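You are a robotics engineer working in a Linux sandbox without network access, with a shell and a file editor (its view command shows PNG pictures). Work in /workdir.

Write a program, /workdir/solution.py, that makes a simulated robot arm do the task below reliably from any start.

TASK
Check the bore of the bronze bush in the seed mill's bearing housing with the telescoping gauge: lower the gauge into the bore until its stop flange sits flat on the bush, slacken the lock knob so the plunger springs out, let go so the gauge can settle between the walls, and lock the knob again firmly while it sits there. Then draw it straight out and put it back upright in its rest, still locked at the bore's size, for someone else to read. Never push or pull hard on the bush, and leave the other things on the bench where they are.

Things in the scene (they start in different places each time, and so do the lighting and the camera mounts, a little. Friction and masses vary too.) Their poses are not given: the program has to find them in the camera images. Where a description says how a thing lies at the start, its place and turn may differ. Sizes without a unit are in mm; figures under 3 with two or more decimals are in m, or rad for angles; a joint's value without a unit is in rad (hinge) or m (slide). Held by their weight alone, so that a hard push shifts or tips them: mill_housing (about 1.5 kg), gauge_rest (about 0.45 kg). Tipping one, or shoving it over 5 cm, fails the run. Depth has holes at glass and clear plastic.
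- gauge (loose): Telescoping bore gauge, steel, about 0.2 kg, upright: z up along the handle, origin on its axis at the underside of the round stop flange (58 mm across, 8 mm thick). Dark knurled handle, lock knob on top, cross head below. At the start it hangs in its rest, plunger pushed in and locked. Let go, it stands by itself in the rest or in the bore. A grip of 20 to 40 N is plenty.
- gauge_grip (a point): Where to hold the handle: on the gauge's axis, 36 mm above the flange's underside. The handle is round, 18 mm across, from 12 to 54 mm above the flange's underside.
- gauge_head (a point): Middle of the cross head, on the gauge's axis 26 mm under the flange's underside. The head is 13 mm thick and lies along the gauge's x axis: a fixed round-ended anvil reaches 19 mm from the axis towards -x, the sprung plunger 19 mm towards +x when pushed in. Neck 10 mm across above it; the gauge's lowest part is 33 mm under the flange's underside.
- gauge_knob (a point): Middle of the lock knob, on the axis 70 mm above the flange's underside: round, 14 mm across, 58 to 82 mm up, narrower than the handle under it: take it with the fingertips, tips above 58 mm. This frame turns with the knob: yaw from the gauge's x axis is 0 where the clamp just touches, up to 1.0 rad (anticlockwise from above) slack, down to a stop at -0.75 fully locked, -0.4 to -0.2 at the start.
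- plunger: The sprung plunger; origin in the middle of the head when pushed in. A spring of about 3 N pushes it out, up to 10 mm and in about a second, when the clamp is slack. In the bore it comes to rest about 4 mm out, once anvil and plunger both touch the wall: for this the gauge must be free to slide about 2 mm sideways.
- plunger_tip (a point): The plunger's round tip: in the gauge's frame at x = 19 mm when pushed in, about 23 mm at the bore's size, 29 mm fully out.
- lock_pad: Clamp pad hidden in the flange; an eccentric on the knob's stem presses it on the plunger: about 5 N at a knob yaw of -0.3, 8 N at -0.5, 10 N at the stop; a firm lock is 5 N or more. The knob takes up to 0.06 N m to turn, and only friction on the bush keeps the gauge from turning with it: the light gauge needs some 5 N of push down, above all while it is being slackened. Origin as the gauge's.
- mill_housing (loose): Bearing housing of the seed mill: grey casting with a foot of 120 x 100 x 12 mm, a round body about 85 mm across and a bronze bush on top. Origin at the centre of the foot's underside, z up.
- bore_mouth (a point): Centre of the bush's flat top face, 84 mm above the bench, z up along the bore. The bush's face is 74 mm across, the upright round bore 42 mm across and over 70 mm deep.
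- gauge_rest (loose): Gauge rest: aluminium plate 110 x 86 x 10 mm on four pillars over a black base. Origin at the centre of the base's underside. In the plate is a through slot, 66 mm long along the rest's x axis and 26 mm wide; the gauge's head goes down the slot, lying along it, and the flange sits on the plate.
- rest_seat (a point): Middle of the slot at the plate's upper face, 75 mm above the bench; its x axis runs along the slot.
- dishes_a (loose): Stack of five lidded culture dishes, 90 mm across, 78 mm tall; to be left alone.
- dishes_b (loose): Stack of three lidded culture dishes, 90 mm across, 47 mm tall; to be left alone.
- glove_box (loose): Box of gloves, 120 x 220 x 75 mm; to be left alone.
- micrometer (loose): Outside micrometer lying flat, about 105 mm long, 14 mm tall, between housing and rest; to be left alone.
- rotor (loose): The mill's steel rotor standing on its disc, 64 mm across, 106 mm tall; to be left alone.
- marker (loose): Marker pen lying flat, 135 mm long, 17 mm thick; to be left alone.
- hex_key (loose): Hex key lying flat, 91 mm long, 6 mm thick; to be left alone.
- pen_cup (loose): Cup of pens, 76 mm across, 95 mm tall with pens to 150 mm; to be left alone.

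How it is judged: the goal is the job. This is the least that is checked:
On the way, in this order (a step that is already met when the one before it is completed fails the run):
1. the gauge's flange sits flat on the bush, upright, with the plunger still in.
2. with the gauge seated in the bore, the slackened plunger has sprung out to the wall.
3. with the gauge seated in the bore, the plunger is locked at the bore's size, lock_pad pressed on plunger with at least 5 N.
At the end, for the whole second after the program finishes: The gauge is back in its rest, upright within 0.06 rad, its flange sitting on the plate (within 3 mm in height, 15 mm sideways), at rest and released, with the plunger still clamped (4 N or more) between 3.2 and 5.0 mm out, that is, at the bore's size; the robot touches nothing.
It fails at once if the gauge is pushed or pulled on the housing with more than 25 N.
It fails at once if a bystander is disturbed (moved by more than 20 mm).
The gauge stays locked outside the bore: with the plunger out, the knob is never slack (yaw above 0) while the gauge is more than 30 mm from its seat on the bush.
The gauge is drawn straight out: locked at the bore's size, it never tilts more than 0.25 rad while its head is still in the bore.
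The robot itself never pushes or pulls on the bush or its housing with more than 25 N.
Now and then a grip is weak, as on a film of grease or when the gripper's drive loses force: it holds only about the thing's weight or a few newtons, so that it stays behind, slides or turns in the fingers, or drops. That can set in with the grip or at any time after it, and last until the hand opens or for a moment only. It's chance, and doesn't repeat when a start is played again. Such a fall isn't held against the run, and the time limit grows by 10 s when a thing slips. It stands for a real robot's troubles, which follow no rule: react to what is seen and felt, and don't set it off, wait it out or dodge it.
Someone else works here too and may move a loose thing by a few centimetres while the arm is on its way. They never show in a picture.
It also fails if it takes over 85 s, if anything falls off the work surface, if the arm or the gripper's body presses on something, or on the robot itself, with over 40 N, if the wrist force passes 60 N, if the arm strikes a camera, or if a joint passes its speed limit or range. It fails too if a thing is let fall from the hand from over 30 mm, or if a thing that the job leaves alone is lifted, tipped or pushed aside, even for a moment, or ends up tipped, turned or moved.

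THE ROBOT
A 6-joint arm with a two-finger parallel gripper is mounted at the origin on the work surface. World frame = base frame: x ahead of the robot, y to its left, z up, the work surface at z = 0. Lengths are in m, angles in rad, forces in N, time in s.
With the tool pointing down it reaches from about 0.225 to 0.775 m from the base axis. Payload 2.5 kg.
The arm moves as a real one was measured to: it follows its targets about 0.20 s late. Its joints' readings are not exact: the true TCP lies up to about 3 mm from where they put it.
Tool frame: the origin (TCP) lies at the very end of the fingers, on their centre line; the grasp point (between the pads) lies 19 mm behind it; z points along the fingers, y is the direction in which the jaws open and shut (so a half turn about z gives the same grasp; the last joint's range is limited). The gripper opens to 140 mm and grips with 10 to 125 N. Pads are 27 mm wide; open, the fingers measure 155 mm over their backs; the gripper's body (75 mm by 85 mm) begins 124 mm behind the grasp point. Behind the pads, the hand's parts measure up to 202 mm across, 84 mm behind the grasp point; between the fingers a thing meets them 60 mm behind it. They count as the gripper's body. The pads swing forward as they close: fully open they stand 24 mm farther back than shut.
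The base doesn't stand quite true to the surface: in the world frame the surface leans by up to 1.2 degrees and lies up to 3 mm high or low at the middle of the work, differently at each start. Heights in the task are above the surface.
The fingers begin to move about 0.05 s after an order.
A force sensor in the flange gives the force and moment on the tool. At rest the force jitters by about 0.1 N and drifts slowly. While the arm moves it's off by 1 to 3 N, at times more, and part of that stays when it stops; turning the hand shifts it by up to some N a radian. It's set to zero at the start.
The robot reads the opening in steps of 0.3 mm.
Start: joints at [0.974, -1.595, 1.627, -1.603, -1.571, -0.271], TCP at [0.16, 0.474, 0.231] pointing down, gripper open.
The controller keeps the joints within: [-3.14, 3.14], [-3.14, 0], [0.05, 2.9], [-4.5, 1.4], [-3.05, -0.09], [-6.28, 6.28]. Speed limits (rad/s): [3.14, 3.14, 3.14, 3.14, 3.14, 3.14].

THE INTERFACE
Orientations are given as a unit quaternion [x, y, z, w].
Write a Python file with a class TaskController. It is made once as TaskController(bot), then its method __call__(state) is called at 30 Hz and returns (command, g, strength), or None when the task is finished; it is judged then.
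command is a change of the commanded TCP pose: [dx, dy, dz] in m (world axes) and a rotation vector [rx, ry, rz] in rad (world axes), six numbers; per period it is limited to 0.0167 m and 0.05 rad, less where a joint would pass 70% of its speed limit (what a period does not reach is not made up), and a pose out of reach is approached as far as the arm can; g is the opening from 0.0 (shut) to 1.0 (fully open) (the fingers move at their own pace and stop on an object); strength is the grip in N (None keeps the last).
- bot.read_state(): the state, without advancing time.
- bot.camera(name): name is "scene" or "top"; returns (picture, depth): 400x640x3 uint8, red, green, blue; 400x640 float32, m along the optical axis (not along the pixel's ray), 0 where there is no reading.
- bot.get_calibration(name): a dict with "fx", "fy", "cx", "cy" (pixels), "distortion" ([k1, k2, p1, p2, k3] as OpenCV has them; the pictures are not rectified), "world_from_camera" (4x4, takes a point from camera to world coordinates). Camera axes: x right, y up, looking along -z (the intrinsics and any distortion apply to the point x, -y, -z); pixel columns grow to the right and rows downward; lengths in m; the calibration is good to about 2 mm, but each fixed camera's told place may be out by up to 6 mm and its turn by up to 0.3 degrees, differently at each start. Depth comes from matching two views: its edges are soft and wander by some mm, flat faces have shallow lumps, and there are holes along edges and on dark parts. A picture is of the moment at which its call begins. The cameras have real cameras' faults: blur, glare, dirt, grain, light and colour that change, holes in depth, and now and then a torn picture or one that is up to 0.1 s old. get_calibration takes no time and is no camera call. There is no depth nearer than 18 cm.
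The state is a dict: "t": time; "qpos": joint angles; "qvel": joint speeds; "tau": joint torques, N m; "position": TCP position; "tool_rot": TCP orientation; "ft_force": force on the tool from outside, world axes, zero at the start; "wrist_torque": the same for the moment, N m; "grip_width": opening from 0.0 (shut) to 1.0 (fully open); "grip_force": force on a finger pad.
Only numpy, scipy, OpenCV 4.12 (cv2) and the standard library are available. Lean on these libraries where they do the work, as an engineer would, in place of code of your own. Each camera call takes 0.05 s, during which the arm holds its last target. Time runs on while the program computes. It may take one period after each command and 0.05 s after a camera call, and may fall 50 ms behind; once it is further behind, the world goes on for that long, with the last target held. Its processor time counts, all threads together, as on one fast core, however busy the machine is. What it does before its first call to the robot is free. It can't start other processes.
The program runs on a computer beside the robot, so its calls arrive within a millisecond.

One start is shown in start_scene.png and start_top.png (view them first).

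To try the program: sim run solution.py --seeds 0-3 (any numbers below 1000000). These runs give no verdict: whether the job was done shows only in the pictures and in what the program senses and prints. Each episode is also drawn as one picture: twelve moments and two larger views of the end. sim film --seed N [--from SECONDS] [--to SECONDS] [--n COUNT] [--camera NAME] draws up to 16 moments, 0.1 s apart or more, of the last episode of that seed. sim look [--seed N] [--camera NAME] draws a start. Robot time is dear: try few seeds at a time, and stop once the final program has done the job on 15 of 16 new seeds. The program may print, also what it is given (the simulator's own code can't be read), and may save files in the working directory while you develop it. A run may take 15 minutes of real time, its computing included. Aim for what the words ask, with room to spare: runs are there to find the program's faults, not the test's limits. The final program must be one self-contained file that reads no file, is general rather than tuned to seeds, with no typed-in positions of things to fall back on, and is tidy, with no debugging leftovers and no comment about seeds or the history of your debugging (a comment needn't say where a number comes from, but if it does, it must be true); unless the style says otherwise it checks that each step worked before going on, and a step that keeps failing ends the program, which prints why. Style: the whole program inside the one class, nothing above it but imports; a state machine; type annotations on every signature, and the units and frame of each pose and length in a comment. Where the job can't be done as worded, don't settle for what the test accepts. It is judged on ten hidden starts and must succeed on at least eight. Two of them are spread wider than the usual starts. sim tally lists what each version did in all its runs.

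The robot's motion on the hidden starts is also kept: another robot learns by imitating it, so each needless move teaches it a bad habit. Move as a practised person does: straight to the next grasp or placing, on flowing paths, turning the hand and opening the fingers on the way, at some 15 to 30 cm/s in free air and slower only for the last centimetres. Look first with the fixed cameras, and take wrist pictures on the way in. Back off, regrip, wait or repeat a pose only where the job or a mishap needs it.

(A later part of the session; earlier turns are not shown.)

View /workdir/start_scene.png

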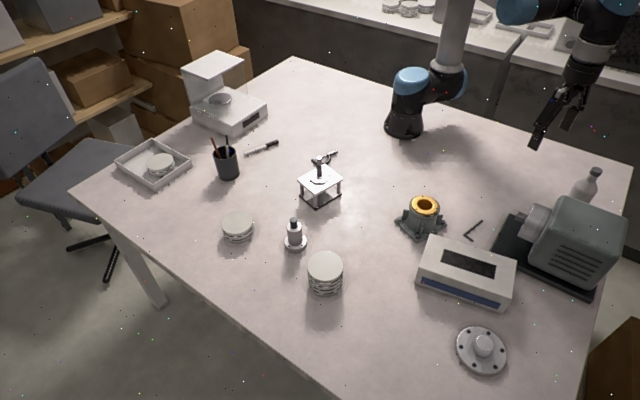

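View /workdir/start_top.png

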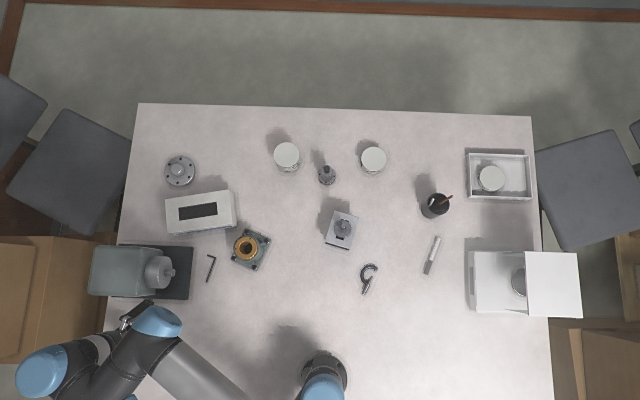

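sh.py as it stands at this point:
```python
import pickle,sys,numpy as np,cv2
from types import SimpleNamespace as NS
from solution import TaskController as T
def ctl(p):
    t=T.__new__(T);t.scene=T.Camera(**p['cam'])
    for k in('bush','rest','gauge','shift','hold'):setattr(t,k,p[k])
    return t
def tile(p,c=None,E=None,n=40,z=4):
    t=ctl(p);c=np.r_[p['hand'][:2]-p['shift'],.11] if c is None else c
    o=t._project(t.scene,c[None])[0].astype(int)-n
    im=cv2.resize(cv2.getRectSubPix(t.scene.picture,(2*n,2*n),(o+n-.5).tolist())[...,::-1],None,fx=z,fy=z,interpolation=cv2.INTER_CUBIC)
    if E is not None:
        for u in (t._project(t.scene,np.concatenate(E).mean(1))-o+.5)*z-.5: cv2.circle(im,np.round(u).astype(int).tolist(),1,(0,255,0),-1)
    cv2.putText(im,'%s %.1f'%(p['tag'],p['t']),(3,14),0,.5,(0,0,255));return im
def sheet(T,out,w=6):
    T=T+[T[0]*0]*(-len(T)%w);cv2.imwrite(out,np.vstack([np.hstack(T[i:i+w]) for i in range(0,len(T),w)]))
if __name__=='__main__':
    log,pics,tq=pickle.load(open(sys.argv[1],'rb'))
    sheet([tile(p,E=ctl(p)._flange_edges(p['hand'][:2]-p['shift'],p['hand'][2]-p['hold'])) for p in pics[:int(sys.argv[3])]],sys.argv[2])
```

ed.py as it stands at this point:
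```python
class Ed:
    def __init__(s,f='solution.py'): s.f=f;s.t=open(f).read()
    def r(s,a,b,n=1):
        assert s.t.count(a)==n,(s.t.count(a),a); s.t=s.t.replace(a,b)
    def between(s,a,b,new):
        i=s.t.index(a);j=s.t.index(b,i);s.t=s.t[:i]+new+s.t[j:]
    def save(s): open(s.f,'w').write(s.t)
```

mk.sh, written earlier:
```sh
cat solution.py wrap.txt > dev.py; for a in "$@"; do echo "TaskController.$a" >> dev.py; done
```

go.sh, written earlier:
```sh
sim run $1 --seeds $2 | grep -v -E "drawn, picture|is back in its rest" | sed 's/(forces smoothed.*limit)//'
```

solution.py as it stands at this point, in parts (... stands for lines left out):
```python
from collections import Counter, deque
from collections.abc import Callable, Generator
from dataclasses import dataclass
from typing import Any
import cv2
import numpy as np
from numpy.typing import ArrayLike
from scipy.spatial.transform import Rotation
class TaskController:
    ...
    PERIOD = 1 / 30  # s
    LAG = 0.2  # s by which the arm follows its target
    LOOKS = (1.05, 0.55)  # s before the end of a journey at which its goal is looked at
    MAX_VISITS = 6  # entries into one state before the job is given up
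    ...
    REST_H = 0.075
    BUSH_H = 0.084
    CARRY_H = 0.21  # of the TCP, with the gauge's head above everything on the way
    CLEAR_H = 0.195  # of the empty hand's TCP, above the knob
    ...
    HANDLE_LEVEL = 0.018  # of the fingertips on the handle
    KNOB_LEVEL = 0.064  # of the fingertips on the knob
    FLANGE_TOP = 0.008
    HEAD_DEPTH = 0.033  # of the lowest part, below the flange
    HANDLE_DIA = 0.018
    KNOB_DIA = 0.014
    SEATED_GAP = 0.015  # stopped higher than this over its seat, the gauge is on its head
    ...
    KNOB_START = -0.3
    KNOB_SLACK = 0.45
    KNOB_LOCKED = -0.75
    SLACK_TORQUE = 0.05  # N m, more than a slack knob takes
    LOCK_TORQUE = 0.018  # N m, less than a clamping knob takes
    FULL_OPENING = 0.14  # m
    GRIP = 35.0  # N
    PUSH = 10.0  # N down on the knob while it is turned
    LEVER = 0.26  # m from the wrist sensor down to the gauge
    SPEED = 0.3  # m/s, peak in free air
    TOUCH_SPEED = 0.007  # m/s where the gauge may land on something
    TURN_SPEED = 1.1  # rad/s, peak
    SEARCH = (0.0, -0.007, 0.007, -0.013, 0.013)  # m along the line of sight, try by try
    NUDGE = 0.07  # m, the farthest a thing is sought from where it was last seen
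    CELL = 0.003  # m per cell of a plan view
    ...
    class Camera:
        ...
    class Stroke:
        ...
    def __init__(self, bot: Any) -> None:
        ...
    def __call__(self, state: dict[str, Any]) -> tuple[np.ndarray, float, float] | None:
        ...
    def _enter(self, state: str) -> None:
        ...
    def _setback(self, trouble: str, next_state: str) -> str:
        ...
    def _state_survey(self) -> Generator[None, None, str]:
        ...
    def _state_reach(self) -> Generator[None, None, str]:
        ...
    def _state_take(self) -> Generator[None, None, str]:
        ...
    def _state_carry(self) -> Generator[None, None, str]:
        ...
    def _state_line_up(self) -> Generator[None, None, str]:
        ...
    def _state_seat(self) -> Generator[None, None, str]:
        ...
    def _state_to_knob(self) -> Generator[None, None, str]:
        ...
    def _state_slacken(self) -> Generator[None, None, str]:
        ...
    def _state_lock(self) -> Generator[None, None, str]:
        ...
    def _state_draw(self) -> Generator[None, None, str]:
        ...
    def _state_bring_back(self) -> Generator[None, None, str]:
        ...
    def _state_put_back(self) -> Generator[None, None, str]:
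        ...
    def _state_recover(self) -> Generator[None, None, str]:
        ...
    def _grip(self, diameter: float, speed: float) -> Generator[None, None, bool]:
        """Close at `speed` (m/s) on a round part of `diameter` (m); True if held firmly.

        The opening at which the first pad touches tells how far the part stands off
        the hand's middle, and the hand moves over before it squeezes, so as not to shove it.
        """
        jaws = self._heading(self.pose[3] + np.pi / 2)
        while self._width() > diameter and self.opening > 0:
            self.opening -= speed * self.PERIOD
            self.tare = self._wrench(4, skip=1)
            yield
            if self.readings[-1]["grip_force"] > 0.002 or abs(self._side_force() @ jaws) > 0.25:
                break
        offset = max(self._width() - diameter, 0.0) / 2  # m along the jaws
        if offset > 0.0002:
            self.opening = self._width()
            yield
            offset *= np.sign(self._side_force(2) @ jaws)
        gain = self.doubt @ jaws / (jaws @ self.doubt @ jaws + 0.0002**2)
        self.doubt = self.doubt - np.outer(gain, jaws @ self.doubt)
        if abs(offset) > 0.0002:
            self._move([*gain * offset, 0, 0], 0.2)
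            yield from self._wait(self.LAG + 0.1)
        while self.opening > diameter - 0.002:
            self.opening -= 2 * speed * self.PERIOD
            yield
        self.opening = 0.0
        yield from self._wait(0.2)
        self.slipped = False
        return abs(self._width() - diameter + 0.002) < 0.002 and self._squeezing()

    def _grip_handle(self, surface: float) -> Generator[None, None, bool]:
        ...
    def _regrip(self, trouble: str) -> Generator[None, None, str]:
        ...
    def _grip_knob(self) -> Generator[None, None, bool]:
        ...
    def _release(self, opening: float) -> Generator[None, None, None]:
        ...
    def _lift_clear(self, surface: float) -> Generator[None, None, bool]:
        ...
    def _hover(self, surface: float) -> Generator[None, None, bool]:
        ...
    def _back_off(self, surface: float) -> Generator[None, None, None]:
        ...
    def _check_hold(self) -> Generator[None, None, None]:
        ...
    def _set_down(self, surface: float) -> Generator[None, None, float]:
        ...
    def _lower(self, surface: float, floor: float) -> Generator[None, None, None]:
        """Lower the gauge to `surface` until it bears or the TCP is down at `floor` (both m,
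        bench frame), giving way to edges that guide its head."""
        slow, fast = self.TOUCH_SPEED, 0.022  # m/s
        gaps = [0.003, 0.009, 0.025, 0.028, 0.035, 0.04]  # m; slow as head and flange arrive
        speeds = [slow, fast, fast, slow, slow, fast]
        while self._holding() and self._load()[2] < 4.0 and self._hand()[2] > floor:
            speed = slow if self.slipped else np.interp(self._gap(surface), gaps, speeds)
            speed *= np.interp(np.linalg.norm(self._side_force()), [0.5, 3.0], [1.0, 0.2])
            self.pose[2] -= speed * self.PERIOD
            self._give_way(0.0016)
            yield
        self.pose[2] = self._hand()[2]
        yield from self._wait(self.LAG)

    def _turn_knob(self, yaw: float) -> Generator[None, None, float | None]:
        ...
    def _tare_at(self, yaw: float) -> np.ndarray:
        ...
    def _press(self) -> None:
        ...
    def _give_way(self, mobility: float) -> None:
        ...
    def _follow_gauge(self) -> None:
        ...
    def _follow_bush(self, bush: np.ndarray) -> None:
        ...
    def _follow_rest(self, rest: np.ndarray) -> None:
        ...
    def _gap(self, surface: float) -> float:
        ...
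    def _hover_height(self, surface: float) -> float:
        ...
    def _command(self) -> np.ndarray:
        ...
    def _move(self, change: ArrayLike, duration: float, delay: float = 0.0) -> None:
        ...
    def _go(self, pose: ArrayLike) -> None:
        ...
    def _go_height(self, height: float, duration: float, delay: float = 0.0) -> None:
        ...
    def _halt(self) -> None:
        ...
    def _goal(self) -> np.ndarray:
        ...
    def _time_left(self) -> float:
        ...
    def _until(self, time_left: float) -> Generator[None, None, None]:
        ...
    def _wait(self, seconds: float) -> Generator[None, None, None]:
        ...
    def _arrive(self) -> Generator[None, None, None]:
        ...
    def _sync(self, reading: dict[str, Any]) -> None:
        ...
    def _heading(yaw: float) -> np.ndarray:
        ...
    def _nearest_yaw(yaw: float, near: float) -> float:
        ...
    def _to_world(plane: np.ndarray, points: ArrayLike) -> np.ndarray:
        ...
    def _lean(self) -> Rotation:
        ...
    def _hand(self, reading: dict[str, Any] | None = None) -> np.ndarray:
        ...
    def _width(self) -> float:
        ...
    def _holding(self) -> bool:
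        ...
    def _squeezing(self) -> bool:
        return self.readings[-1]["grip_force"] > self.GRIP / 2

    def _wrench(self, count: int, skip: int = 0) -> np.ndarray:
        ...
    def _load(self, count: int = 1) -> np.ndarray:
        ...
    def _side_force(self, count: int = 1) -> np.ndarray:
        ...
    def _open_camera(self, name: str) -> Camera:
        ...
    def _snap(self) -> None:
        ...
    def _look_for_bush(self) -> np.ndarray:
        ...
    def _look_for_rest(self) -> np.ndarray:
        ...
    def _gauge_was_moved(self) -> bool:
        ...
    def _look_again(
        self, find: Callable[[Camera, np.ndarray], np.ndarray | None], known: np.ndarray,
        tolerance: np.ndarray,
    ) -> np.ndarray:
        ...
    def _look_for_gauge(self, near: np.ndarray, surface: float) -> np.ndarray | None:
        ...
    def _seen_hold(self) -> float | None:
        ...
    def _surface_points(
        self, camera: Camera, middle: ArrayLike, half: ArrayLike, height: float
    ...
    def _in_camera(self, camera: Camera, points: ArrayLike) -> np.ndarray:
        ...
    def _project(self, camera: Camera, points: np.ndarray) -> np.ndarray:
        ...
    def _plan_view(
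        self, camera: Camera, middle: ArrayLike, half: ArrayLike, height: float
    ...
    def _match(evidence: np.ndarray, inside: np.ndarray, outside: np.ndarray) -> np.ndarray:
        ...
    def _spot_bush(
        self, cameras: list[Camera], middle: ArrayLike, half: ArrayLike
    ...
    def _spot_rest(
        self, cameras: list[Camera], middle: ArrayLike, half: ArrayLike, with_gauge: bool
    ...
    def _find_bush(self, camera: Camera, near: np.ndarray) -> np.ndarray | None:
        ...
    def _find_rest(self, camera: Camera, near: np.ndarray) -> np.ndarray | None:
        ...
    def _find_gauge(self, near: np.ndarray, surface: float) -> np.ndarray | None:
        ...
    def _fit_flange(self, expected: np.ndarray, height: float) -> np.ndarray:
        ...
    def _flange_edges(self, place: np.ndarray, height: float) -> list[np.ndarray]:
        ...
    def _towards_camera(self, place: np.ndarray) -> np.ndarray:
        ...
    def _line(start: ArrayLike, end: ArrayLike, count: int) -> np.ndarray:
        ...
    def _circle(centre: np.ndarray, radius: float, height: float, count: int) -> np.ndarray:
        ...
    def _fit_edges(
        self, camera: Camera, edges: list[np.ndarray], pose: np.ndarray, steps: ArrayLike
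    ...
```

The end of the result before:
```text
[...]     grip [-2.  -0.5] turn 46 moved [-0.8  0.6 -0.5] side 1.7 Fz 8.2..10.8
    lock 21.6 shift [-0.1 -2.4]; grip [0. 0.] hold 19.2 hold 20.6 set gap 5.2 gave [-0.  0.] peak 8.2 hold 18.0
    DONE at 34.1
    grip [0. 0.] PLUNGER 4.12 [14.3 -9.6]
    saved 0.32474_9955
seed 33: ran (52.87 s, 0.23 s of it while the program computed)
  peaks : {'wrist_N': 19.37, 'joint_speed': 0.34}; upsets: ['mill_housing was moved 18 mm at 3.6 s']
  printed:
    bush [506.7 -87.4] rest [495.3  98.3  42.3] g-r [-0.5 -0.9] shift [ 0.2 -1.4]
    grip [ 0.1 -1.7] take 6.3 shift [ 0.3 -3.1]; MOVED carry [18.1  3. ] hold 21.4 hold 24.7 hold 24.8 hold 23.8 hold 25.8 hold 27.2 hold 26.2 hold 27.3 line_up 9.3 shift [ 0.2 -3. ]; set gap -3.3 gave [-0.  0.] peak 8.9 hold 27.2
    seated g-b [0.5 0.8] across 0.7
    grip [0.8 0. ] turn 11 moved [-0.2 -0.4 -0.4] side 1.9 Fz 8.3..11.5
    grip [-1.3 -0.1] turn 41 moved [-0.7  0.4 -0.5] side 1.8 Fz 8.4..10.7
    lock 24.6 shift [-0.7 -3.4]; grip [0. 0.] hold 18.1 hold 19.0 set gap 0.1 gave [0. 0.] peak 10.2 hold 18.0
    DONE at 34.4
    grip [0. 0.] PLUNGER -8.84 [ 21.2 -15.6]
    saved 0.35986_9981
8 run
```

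```bash
cd /workdir; cat > t15.py <<'E'
from sh import *
import glob
np.set_printoptions(precision=2,suppress=True,linewidth=300)
for f in sorted(glob.glob('data/r_*.pkl')):
    log,pics,_=pickle.load(open(f,'rb'));L=[l for l in log if l['tag']=='take']
    w=np.array([l['w'] for l in L]);i=np.flatnonzero(np.diff(w)>0)
    if not len(i): continue
    i=i[0]+1;y=L[i]['pose'][3];M=np.array([l['wrist_torque'][:2]@[np.cos(y),np.sin(y)] for l in L])/.26;j=np.flatnonzero(np.diff(w)<0)[0]
    print(f[-8:-4],i-j,'%.2f'%np.ptp(M[j:max(i-8,j+1)]),M[i-7:i+4]-np.median(M[j:i]),np.array([l['grip_force'] for l in L[i-2:i+3]])*10)
E
python3 t15.py | tail -40; python3 pl.py data/r_0.35986_9981.pkl 4 55 a.png
```

View /workdir/a.png

```text
5995 38 0.14 [ 0.04  0.01 -0.04 -0.05 -0.   -0.04 -0.03 -1.01  0.21 -0.01 -0.04] [0.   0.   3.77 0.06 0.  ]
9956 31 0.12 [-0.02 -0.11  0.06 -0.09 -0.   -0.01 -0.04  1.02 -0.05 -0.05 -0.02] [0.   0.   2.33 0.45 0.  ]
9897 31 0.17 [-0.01  0.    0.12 -0.02 -0.01 -0.03  0.04  0.36  0.47 -0.01 -0.  ] [0. 0. 0. 0. 0.]
9953 24 0.13 [ 0.04 -0.   -0.01 -0.07 -0.02 -0.05 -0.    0.18 -0.2   0.09  0.03] [0.   0.   1.07 0.   0.  ]
6709 15 0.13 [-0.   -0.01  0.01  0.    0.01 -0.01 -0.02 -1.2   0.29 -0.09  0.04] [0.   0.   2.95 0.   0.  ]
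7804 20 0.09 [-0.04  0.    0.02  0.02 -0.02 -0.07 -0.   -0.44  0.2  -0.02  0.04] [0.   0.   3.11 0.17 0.  ]
6806 33 0.12 [-0.03  0.03 -0.03 -0.07  0.08  0.02  0.02  0.67 -0.02  0.02  0.01] [0.   0.   3.69 0.54 0.  ]
6763 30 0.15 [ 0.04 -0.01  0.04 -0.02  0.01 -0.01 -0.02  0.7   0.15 -0.04 -0.08] [0.   0.   3.28 0.72 0.  ]
8858 26 0.10 [ 0.01  0.01  0.01 -0.03 -0.01  0.01  0.01  1.13 -0.51  0.03 -0.02] [0.   0.   2.36 0.01 0.  ]
9833 26 0.11 [ 0.01  0.01  0.01 -0.03 -0.01  0.01  0.01  0.35 -0.5   0.04  0.01] [0.   0.   1.16 0.02 0.  ]
8815 35 0.10 [-0.01 -0.01 -0.01 -0.   -0.01  0.01  0.02  1.09  0.05 -0.02  0.03] [0.   0.   3.14 0.65 0.  ]
5996 31 0.15 [ 0.03 -0.    0.07 -0.03  0.    0.03  0.08 -0.1  -0.22  0.05  0.01] [0.   0.   0.1  0.06 0.  ]
8835 28 0.15 [-0.01  0.01 -0.01  0.02 -0.05 -0.05  0.04  0.03 -0.38 -0.02  0.08] [0.   0.   0.79 0.02 0.  ]
9955 23 0.12 [-0.08  0.    0.04  0.   -0.05  0.04  0.01 -0.66  0.31 -0.05 -0.02] [0.   0.   3.7  0.16 0.  ]
8757 18 0.16 [-0.03  0.03  0.01  0.04 -0.05  0.01  0.01 -0.02  0.24 -0.06 -0.  ] [0.   0.   0.56 0.28 0.  ]
9768 30 0.17 [ 0.02 -0.01 -0.02 -0.02 -0.   -0.05 -0.03 -0.15  0.36 -0.    0.03] [0.  0.  0.9 0.1 0. ]
7816 29 0.13 [ 0.01 -0.03 -0.03  0.    0.01 -0.02 -0.03 -0.33  0.49 -0.04  0.03] [0.   0.   2.64 0.05 0.  ]
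6008 36 0.12 [ 0.02 -0.02  0.02 -0.06 -0.1   0.02 -0.01  1.44  0.08  0.16  0.  ] [0.   0.   4.32 0.54 0.  ]
7881 29 0.11 [-0.01  0.   -0.02 -0.01 -0.04 -0.05  0.02 -0.37 -0.37  0.09  0.05] [0. 0. 0. 0. 0.]
8617 29 0.13 [-0.    0.   -0.01 -0.01 -0.03 -0.04  0.02 -0.35 -0.36  0.11  0.07] [0. 0. 0. 0. 0.]
5485 29 0.13 [-0.   -0.01 -0.02  0.07  0.    0.07 -0.02 -1.05 -0.01 -0.    0.06] [0.   0.   3.81 0.29 0.  ]
8794 29 0.15 [-0.   -0.01 -0.02  0.07  0.    0.07 -0.02 -1.06 -0.02 -0.01  0.01] [0.   0.   3.81 0.29 0.  ]
9896 15 0.14 [ 0.02 -0.07 -0.03 -0.01 -0.01  0.01  0.   -0.53  0.16  0.05  0.04] [0.  0.  3.6 0.1 0. ]
7826 25 0.09 [-0.02 -0.06  0.01 -0.03  0.    0.08  0.02 -0.33 -0.32 -0.04  0.03] [0.   0.   0.02 0.3  0.  ]
6790 19 0.11 [ 0.02  0.02  0.    0.03  0.01 -0.03 -0.01 -1.04 -0.05 -0.15  0.1 ] [0.   0.   3.23 0.96 0.  ]
5486 22 0.08 [ 0.01 -0.08  0.   -0.02  0.04  0.   -0.03 -1.02  0.01  0.02  0.01] [0.   0.   2.77 0.78 0.  ]
8838 22 0.07 [ 0.03  0.02 -0.   -0.01  0.04  0.05 -0.02 -0.94 -0.06 -0.01  0.01] [0.   0.   2.77 0.78 0.  ]
8955 26 0.11 [ 0.08 -0.03 -0.01 -0.02  0.01  0.    0.01 -0.29 -0.07 -0.06 -0.03] [0.   0.   0.   0.14 0.  ]
6725 32 0.15 [ 0.02 -0.01 -0.01 -0.01 -0.03 -0.05  0.01 -0.25  0.13 -0.02  0.09] [0.   0.   1.2  0.29 0.  ]
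7729 27 0.13 [-0.04 -0.01 -0.    0.01  0.02  0.03 -0.07 -1.03  0.37 -0.01  0.  ] [0.   0.   4.58 0.15 0.  ]
7804 27 0.13 [-0.03 -0.02 -0.03 -0.08 -0.08  0.05  0.03 -0.8   0.36 -0.05  0.01] [0.   0.   1.47 0.01 0.  ]
9901 31 0.12 [ 0.01  0.05 -0.02 -0.02 -0.05 -0.01 -0.03  0.46 -0.9   0.06 -0.02] [0.   0.   0.01 2.13 0.  ]
6685 37 0.17 [-0.01  0.01 -0.05  0.01 -0.06 -0.   -0.    0.28  0.3  -0.11 -0.05] [0.   0.   0.13 0.   0.  ]
7730 30 0.11 [-0.   -0.03  0.01  0.05  0.15  0.    0.04 -0.76  0.52 -0.02 -0.  ] [0.   0.   4.68 0.   0.  ]
9897 20 0.19 [-0.06  0.06  0.09 -0.    0.   -0.   -0.02 -0.38 -0.14 -0.03  0.12] [0.   0.   2.87 1.25 0.  ]
6817 38 0.11 [ 0.    0.03  0.07 -0.04 -0.07 -0.06 -0.06 -0.63 -0.17 -0.01 -0.02] [0.  0.  1.9 0.5 0. ]
9981 29 0.17 [ 0.02 -0.01 -0.01 -0.02  0.03  0.03  0.03  0.33 -0.58 -0.03 -0.03] [0.   0.   0.1  1.48 0.  ]
7884 26 0.10 [-0.02  0.01  0.04 -0.03  0.01  0.01 -0.09 -0.46  0.24  0.02  0.02] [0.   0.   3.02 0.17 0.  ]
6712 32 0.14 [ 0.01  0.03  0.   -0.02 -0.1   0.01 -0.03 -0.66 -0.    0.02 -0.01] [0.   0.   3.22 0.38 0.  ]
```

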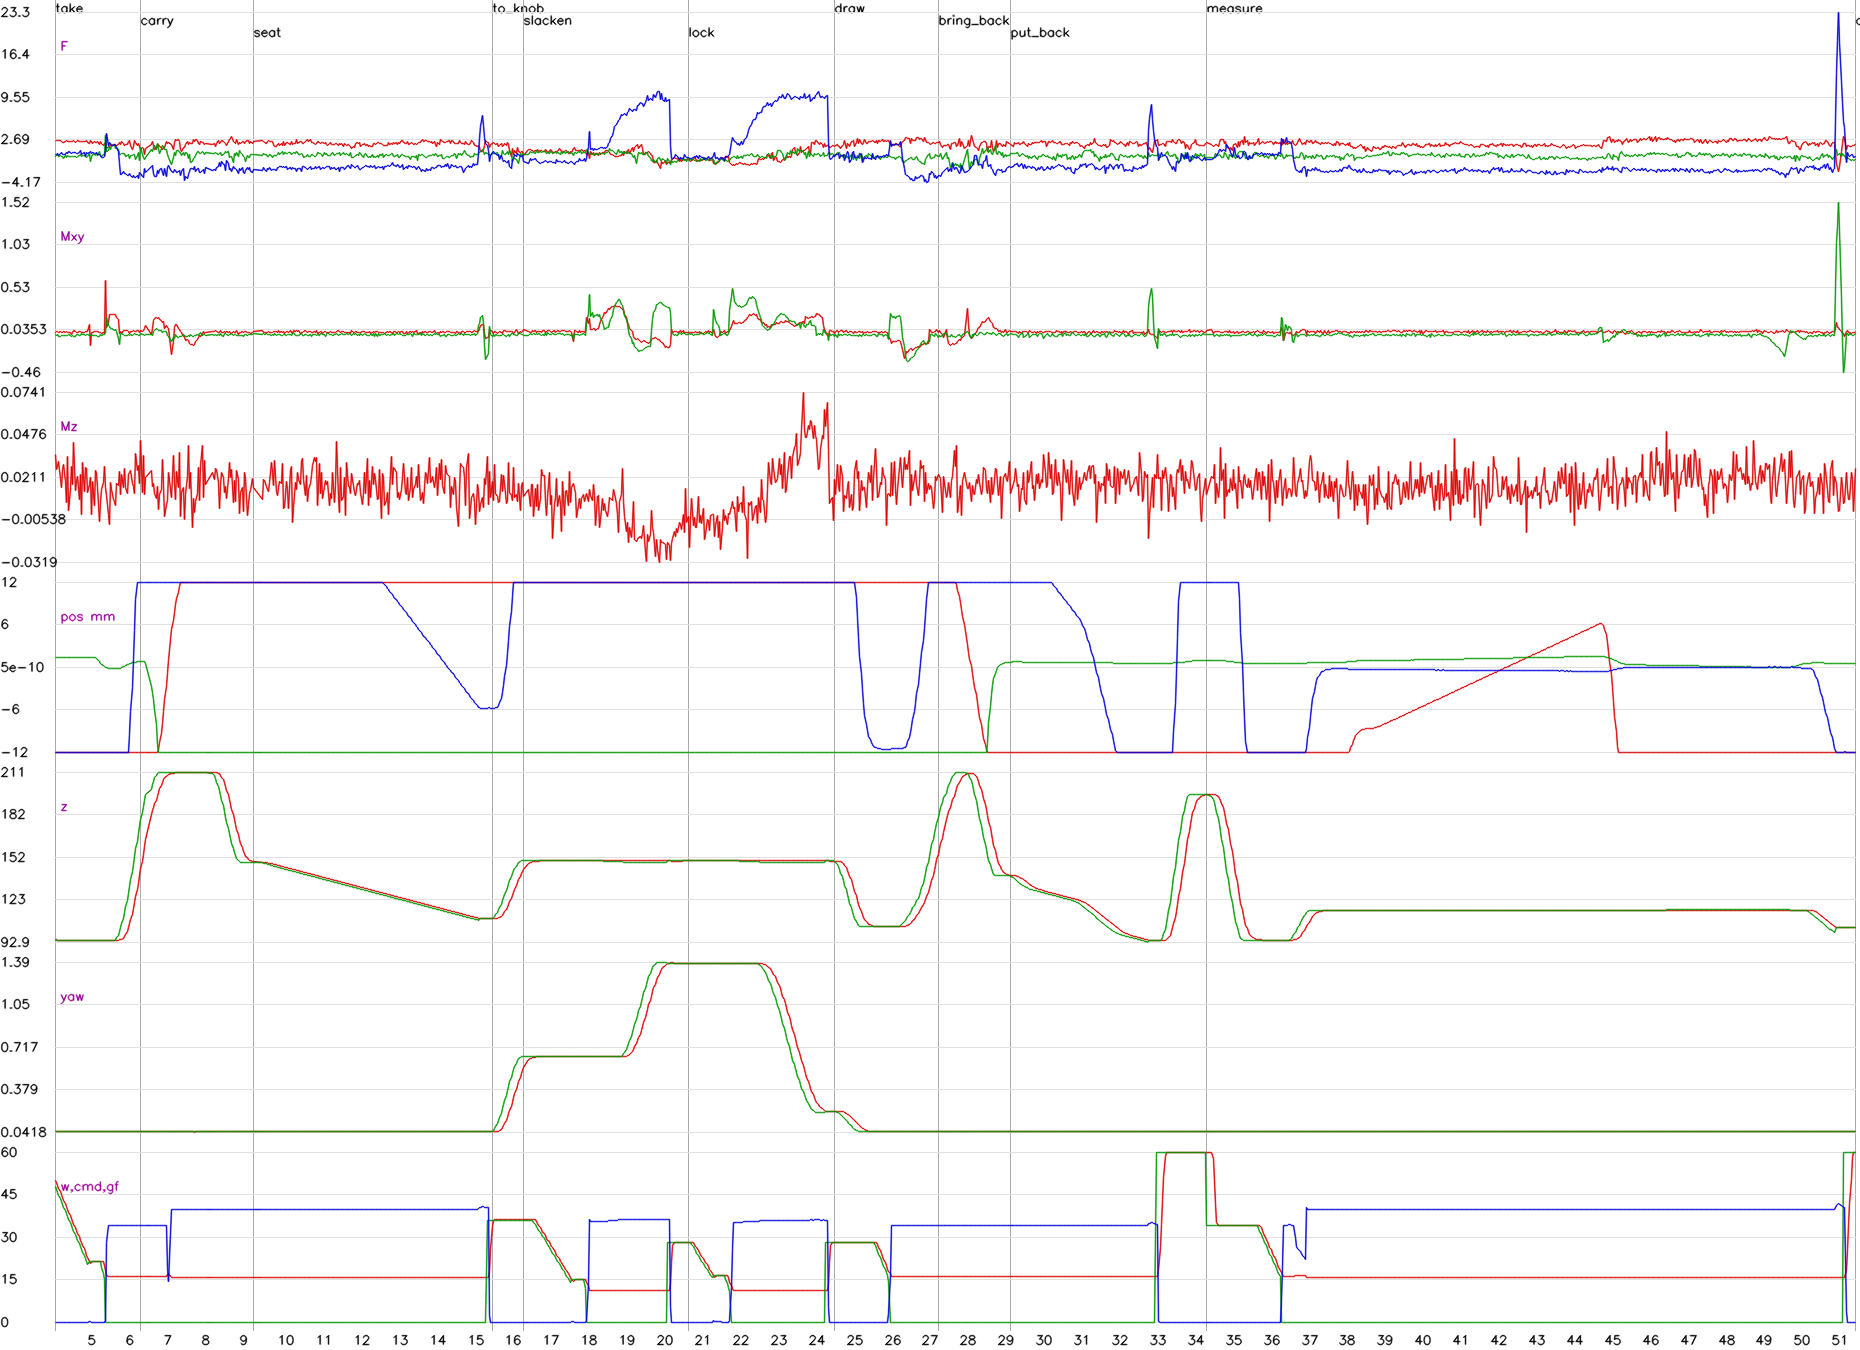

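```bash
cd /workdir; python3 - <<'E'
from ed import Ed
e=Ed()
e.between("        if offset > 0.0002:\n","        gain = self.doubt",'''        # The touch rings, so push on for a moment until its side is plain.
        push = self._side_force() @ jaws  # N, summed over the readings
        for _ in range(4):
            if abs(push) > 0.9 or self._width() < diameter + speed * self.PERIOD:
                break
            self.opening -= speed * self.PERIOD
            yield
            push += self._side_force() @ jaws
        offset *= np.sign(push)
''')
e.r("        if abs(offset) > 0.0002:\n","        if abs(offset) > 0.0002:\n            self.opening = self._width()\n")
e.r("> self.GRIP / 2","> 0.85 * self.GRIP")
e.r("        slow, fast = self.TOUCH_SPEED, 0.022  # m/s\n","        # m/s; on the bush even a gauge that has slid unnoticed must land gently.\n        slow, fast = self.TOUCH_SPEED, 0.025 if surface == self.REST_H else 0.013\n")
e.r("speed = slow if self.slipped else np.interp(","speed = np.interp(")
e.save()
import pickle,glob,numpy as np
for f in sorted(glob.glob('data/r_*.pkl')):
    log=pickle.load(open(f,'rb'))[0]
    ev=[(l['tag'],round(l['t'],1),round(l['grip_force'])) for i,l in enumerate(log) if i>6 and all(m['w']==0 for m in log[i-5:i+1]) and l['grip_force']<32]
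    if ev: print(f[-8:-4],len(ev),ev[0],ev[-1],min(x[2] for x in ev))
E
sh mk.sh; sh go.sh dev.py 34-41; cat solution.py | awk 'length>100' 
```

```text
9956 1 ('take', 6.0, 18) ('take', 6.0, 18) 18
6709 16 ('take', 6.5, 27) ('measure', 35.7, 9) 9
8858 39 ('carry', 7.3, 3) ('carry', 8.7, 0) 0
9833 3 ('carry', 7.2, 3) ('carry', 7.3, 14) 0
9955 2 ('put_back', 27.6, 19) ('put_back', 27.7, 14) 14
6008 1 ('draw', 38.2, 12) ('draw', 38.2, 12) 12
7881 3 ('carry', 6.6, 19) ('carry', 6.7, 14) 14
5485 10 ('measure', 35.4, 26) ('measure', 35.6, 5) 5
8794 3 ('draw', 39.5, 26) ('failed', 39.5, 7) 7
8955 1 ('take', 7.4, 19) ('take', 7.4, 19) 19
6725 29 ('carry', 6.3, 28) ('carry', 7.3, 20) 20
9901 4 ('draw', 24.5, 19) ('draw', 26.1, 25) 19
6685 1 ('seat', 10.1, 24) ('seat', 10.1, 24) 24
7730 2 ('measure', 39.5, 16) ('measure', 39.5, 13) 13
6817 61 ('take', 6.3, 18) ('take', 8.4, 4) 4
9981 11 ('carry', 7.0, 19) ('measure', 37.0, 22) 14
seed 34: ran (48.13 s, 0.26 s of it while the program computed)
  peaks : {'wrist_N': 10.81, 'joint_speed': 0.34}
  printed:
    bush [451.  138.5] rest [ 539.  -218.3  411.2] g-r [2.8 5.3] shift [-2.4 -0.9]
    grip [ 0.3 -0.7] take 7.7 shift [-2.1 -1.7]; hold 19.5 hold 20.5 line_up 10.3 shift [-0.3  1.9]; set gap 0.4 gave [0. 0.] peak 9.8 hold 18.0
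    seated g-b [-1.4 -0.3] across 0.3
    grip [-3.2 -1.3] turn 17 moved [-1.1  0.2 -0.4] side 2.6 Fz 8.1..11.6
    grip [0. 0.] turn 46 moved [ 0.7 -0.6 -0.4] side 2.6 Fz 8.9..11.1
    lock 23.9 shift [-3.2  0.3]; grip [0. 0.] hold 19.4 hold 18.6 set gap 0.3 gave [0. 0.] peak 7.8 hold 18.0
    DONE at 34.1
    grip [0. 0.] PLUNGER 3.92 [ 10.1 -14. ]
    saved 0.32693_192
seed 35: ran (48.15 s, 0.25 s of it while the program computed)
  peaks : {'wrist_N': 9.8, 'joint_speed': 0.34}; upsets: ['mill_housing was moved 22 mm at 7.9 s']
  printed:
    bush [ 597.2 -313.4] rest [583.1 127.9 399. ] g-r [2.8 2.5] shift [-0.1  3.6]
    grip [ 0.7 -1.6] take 6.5 shift [0.6 2. ]; MOVED carry [  4.2 -22.3] hold 18.8 hold 17.5 line_up 9.6 shift [-0.6  6.2]; set gap 0.1 gave [ 0. -0.] peak 6.9 hold 18.0
    seated g-b [1.6 3. ] across 2.1
    grip [0. 0.] turn 20 moved [ 0.4 -1.2 -0.6] side 2.1 Fz 8.4..10.7
    grip [-2.6 -1.3] turn 36 moved [-0.   0.2 -0.6] side 1.5 Fz 8.4..10.8
    lock 23.6 shift [-2.5  3.6]; grip [0. 0.] hold 16.9 hold 20.5 set gap 0.3 gave [0. 0.] peak 8.3 hold 18.0
    DONE at 34.3
    grip [0. 0.] PLUNGER 4.02 [14.5 -9.5]
    saved 0.34080_193
seed 36: ran (49.03 s, 0.31 s of it while the program computed)
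  peaks : {'wrist_N': 10.95, 'joint_speed': 0.34}
  printed:
    bush [450.3 102.2] rest [ 454.5 -244.   376.2] g-r [1.4 1.2] shift [-1.8 -5.1]
    grip [-2.   5.1] take 7.6 shift [-3.8 -0. ]; hold 15.5 hold 17.9 line_up 10.2 shift [ 2.  -6.5]; set gap 0.1 gave [-0.  0.] peak 8.8 hold 18.0
    seated g-b [0.7 1.2] across 0.8
    grip [-3.7 -1.4] turn 24 moved [-0.7 -0.3 -0.4] side 2.5 Fz 8.3..10.7
    grip [-1.2 -0.6] turn 43 moved [ 0.1 -0.4 -0.5] side 2.0 Fz 7.6..10.8
    lock 23.9 shift [-2.7 -9.1]; grip [0. 0.] MOVED bring_back [-2.2  4.4 16.5] hold 15.6 hold 19.3 set gap 32.4 gave [ 0. -0.] peak 6.7 hold 18.0
    31.2 s, put_back: the head does not go down the slot
    hold 20.2 set gap 32.6 gave [0. 0.] peak 6.8 hold 18.0
    33.2 s, put_back: the head does not go down the slot
    hold 18.6 set gap 32.8 gave [-0.  0.] peak 10.4 hold 18.0
    36.1 s, put_back: the head does not go down the slot
    hold 20.8 set gap 32.8 gave [0. 0.] peak 9.1 hold 18.0
    39.5 s, put_back: the head does not go down the slot
    hold 21.1 set gap 32.9 gave [0. 0.] peak 8.4 hold 18.0
    43.3 s, put_back: the head does not go down the slot
    hold 18.1 set gap 32.8 gave [0. 0.] peak 9.7 hold 18.0
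    47.6 s, put_back: the head does not go down the slot
    Giving up after 'put_back': the head does not go down the slot.
    saved 0.35525_198
seed 37: ran (4.39 s, 0.99 s of it while the program computed)
  peaks : {'wrist_N': 0.02, 'joint_speed': 0.0}
  printed:
    0.5 s, survey: cannot see both the bush and the gauge in its rest
    bush [0. 0.] rest [0. 0. 0.] g-r [0. 0.] shift [0. 0.]
    0.9 s, survey: cannot see both the bush and the gauge in its rest
    bush [0. 0.] rest [0. 0. 0.] g-r [0. 0.] shift [0. 0.]
    1.3 s, survey: cannot see both the bush and the gauge in its rest
    bush [0. 0.] rest [0. 0. 0.] g-r [0. 0.] shift [0. 0.]
    1.8 s, survey: cannot see both the bush and the gauge in its rest
    bush [0. 0.] rest [0. 0. 0.] g-r [0. 0.] shift [0. 0.]
    2.2 s, survey: cannot see both the bush and the gauge in its rest
    bush [0. 0.] rest [0. 0. 0.] g-r [0. 0.] shift [0. 0.]
    2.7 s, survey: cannot see both the bush and the gauge in its rest
    bush [0. 0.] rest [0. 0. 0.] g-r [0. 0.] shift [0. 0.]
    3.1 s, survey: cannot see both the bush and the gauge in its rest
    bush [0. 0.] rest [0. 0. 0.] g-r [0. 0.] shift [0. 0.]
    Giving up after 'survey': cannot see both the bush and the gauge in its rest.
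    saved 0.32303_145
seed 38: ran (47.69 s, 0.29 s of it while the program computed)
  peaks : {'wrist_N': 10.78, 'joint_speed': 0.34}; upsets: ['mill_housing was moved 34 mm at 1.9 s']
  printed:
    bush [416.4 133.5] rest [ 629.5 -178.3    9.4] g-r [ 0.3 -1.3] shift [3.7 4.6]
    grip [0. 0.] take 7.5 shift [3.7 4.6]; MOVED carry [ 26.9 -20.6] hold 19.5 hold 20.4 line_up 10.1 shift [3. 3.]; set gap 0.4 gave [0.1 0. ] peak 9.7 hold 18.0
    seated g-b [-0.2 -0.7] across -0.7
    grip [-0.8  0. ] turn 33 moved [-0.7  0.6 -0.4] side 2.0 Fz 8.1..11.2
    grip [0. 0.] turn 26 moved [-0.2 -0.5 -0.5] side 2.8 Fz 8.6..11.0
    lock 23.7 shift [2.2 3.1]; grip [0. 0.] hold 19.0 hold 21.3 set gap 0.3 gave [0. 0.] peak 7.3 hold 18.0
    DONE at 33.8
    grip [0. 0.] PLUNGER 4.14 [ 11.3 -12.5]
    saved 0.30437_204
seed 39: ran (46.7 s, 0.25 s of it while the program computed)
  peaks : {'wrist_N': 11.27, 'joint_speed': 0.34}
  printed:
    bush [ 419.1 -187.7] rest [ 523.9  127.2 -270.2] g-r [1.7 1. ] shift [-3.1 -2.9]
    grip [0.6 2.3] take 6.3 shift [-2.5 -0.6]; hold 13.1 hold 13.5 line_up 8.7 shift [-2.2 -4.3]; set gap -0.8 gave [0. 0.] peak 11.5 hold 18.0
    seated g-b [4.4 2.6] across 3.6
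    grip [-1.5  0.5] turn 14 moved [-1.5 -1.4 -0.4] side 2.7 Fz 8.1..11.6
    grip [-2.4  0.5] turn 49 moved [ 0.1 -0.8 -0.5] side 2.2 Fz 8.3..11.4
    lock 22.7 shift [-6.8 -6.1]; grip [0. 0.] hold 15.2 hold 19.6 set gap 0.3 gave [0. 0.] peak 9.6 hold 18.0
    DONE at 32.8
    grip [0. 0.] PLUNGER 4.07 [ 12.6 -11.4]
    saved 0.30966_249
seed 40: ran (52.97 s, 0.25 s of it while the program computed)
  peaks : {'wrist_N': 10.0, 'joint_speed': 0.34}
  printed:
    bush [ 564.2 -185.1] rest [ 527.3  287.8 -153.6] g-r [ 4.6 -0.3] shift [-3.6 -4.4]
    grip [-0.6 -3.9] take 5.8 shift [-4.2 -8.3]; hold 20.3 hold 21.8 line_up 8.9 shift [-6.4 -6.4]; set gap 30.4 gave [ 0.2 -0. ] peak 4.4 hold 18.0
    11.6 s, seat: the head landed beside the bore
    hold 20.5 line_up 11.8 shift [-7.1 -6.4]; set gap 33.0 gave [-0.1  0. ] peak 8.3 hold 18.0
    14.1 s, seat: the head landed beside the bore
    hold 20.8 line_up 14.3 shift [-3.7 -5.2]; set gap 0.9 gave [-0.4 -0. ] peak 8.2 hold 18.0
    seated g-b [2.4 4.4] across 4.7
    grip [0. 0.] turn 24 moved [-0.6 -3.4 -0.5] side 2.1 Fz 7.0..11.0
    grip [-2.1  0.2] turn 56 moved [-0.7  0.7 -0.5] side 1.8 Fz 8.4..11.0
    lock 27.9 shift [-2.2 -3. ]; grip [-0.1 -0.3] hold 14.9 hold 17.5 set gap 0.3 gave [0. 0.] peak 7.9 hold 18.0
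    DONE at 39.0
    grip [0. 0.] PLUNGER 3.81 [ 12.7 -11.5]
    saved 0.34567_270
seed 41: ran (49.2 s, 0.25 s of it while the program computed)
  peaks : {'wrist_N': 10.54, 'joint_speed': 0.34}; upsets: ['mill_housing was moved 15 mm at 8.2 s']
  printed:
    bush [639.1  77.5] rest [ 505.  -199.2  100.1] g-r [1.6 3. ] shift [-2.2  1.4]
    grip [-0.5  5.4] take 7.4 shift [-2.7  6.9]; MOVED carry [  0.9 -14.9] hold 15.3 hold 14.2 line_up 9.9 shift [ 0.4 -2.6]; set gap -0.0 gave [-0.  0.] peak 8.1 hold 18.0
    seated g-b [1.3 1.8] across 1.7
    grip [0. 0.] turn 13 moved [-0.1 -1.1 -0.6] side 2.2 Fz 7.4..10.4
    grip [-2.1 -0.4] turn 38 moved [-0.7  0.4 -0.6] side 1.5 Fz 7.4..10.8
    lock 23.8 shift [-1.8 -3.6]; grip [0. 0.] MOVED bring_back [-0.4  4.1 16.3] hold 15.6 hold 18.2 set gap 31.6 gave [ 0.  -0.2] peak 4.8 hold 18.0
    30.9 s, put_back: the head does not go down the slot
    hold 18.6 set gap 31.5 gave [ 0.  -0.1] peak 4.6 hold 18.0
    33.5 s, put_back: the head does not go down the slot
    hold 16.9 set gap 32.8 gave [-0.  0.] peak 7.9 hold 18.0
    36.3 s, put_back: the head does not go down the slot
    hold 18.1 set gap 32.8 gave [0. 0.] peak 7.8 hold 18.0
    39.7 s, put_back: the head does not go down the slot
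    hold 18.6 set gap 32.8 gave [-0.  0.] peak 10.4 hold 18.0
    43.5 s, put_back: the head does not go down the slot
    hold 19.4 set gap 32.8 gave [0. 0.] peak 9.2 hold 18.0
    47.8 s, put_back: the head does not go down the slot
    Giving up after 'put_back': the head does not go down the slot.
    saved 0.30438_262
8 run
        step, turn = position - self.sent_position, (rotation * self.sent_rotation.inv()).as_rotvec()
        """Rough [x, y] of a bronze ring round a dark hole at the bush's height; all in m, seen frame."""
                    edges.append(self._line([*flank, surface + low], [*flank, surface + high], count))
        upper, lower = (self._circle(place, 0.029, h, 20) for h in (height + self.FLANGE_TOP, height))
```

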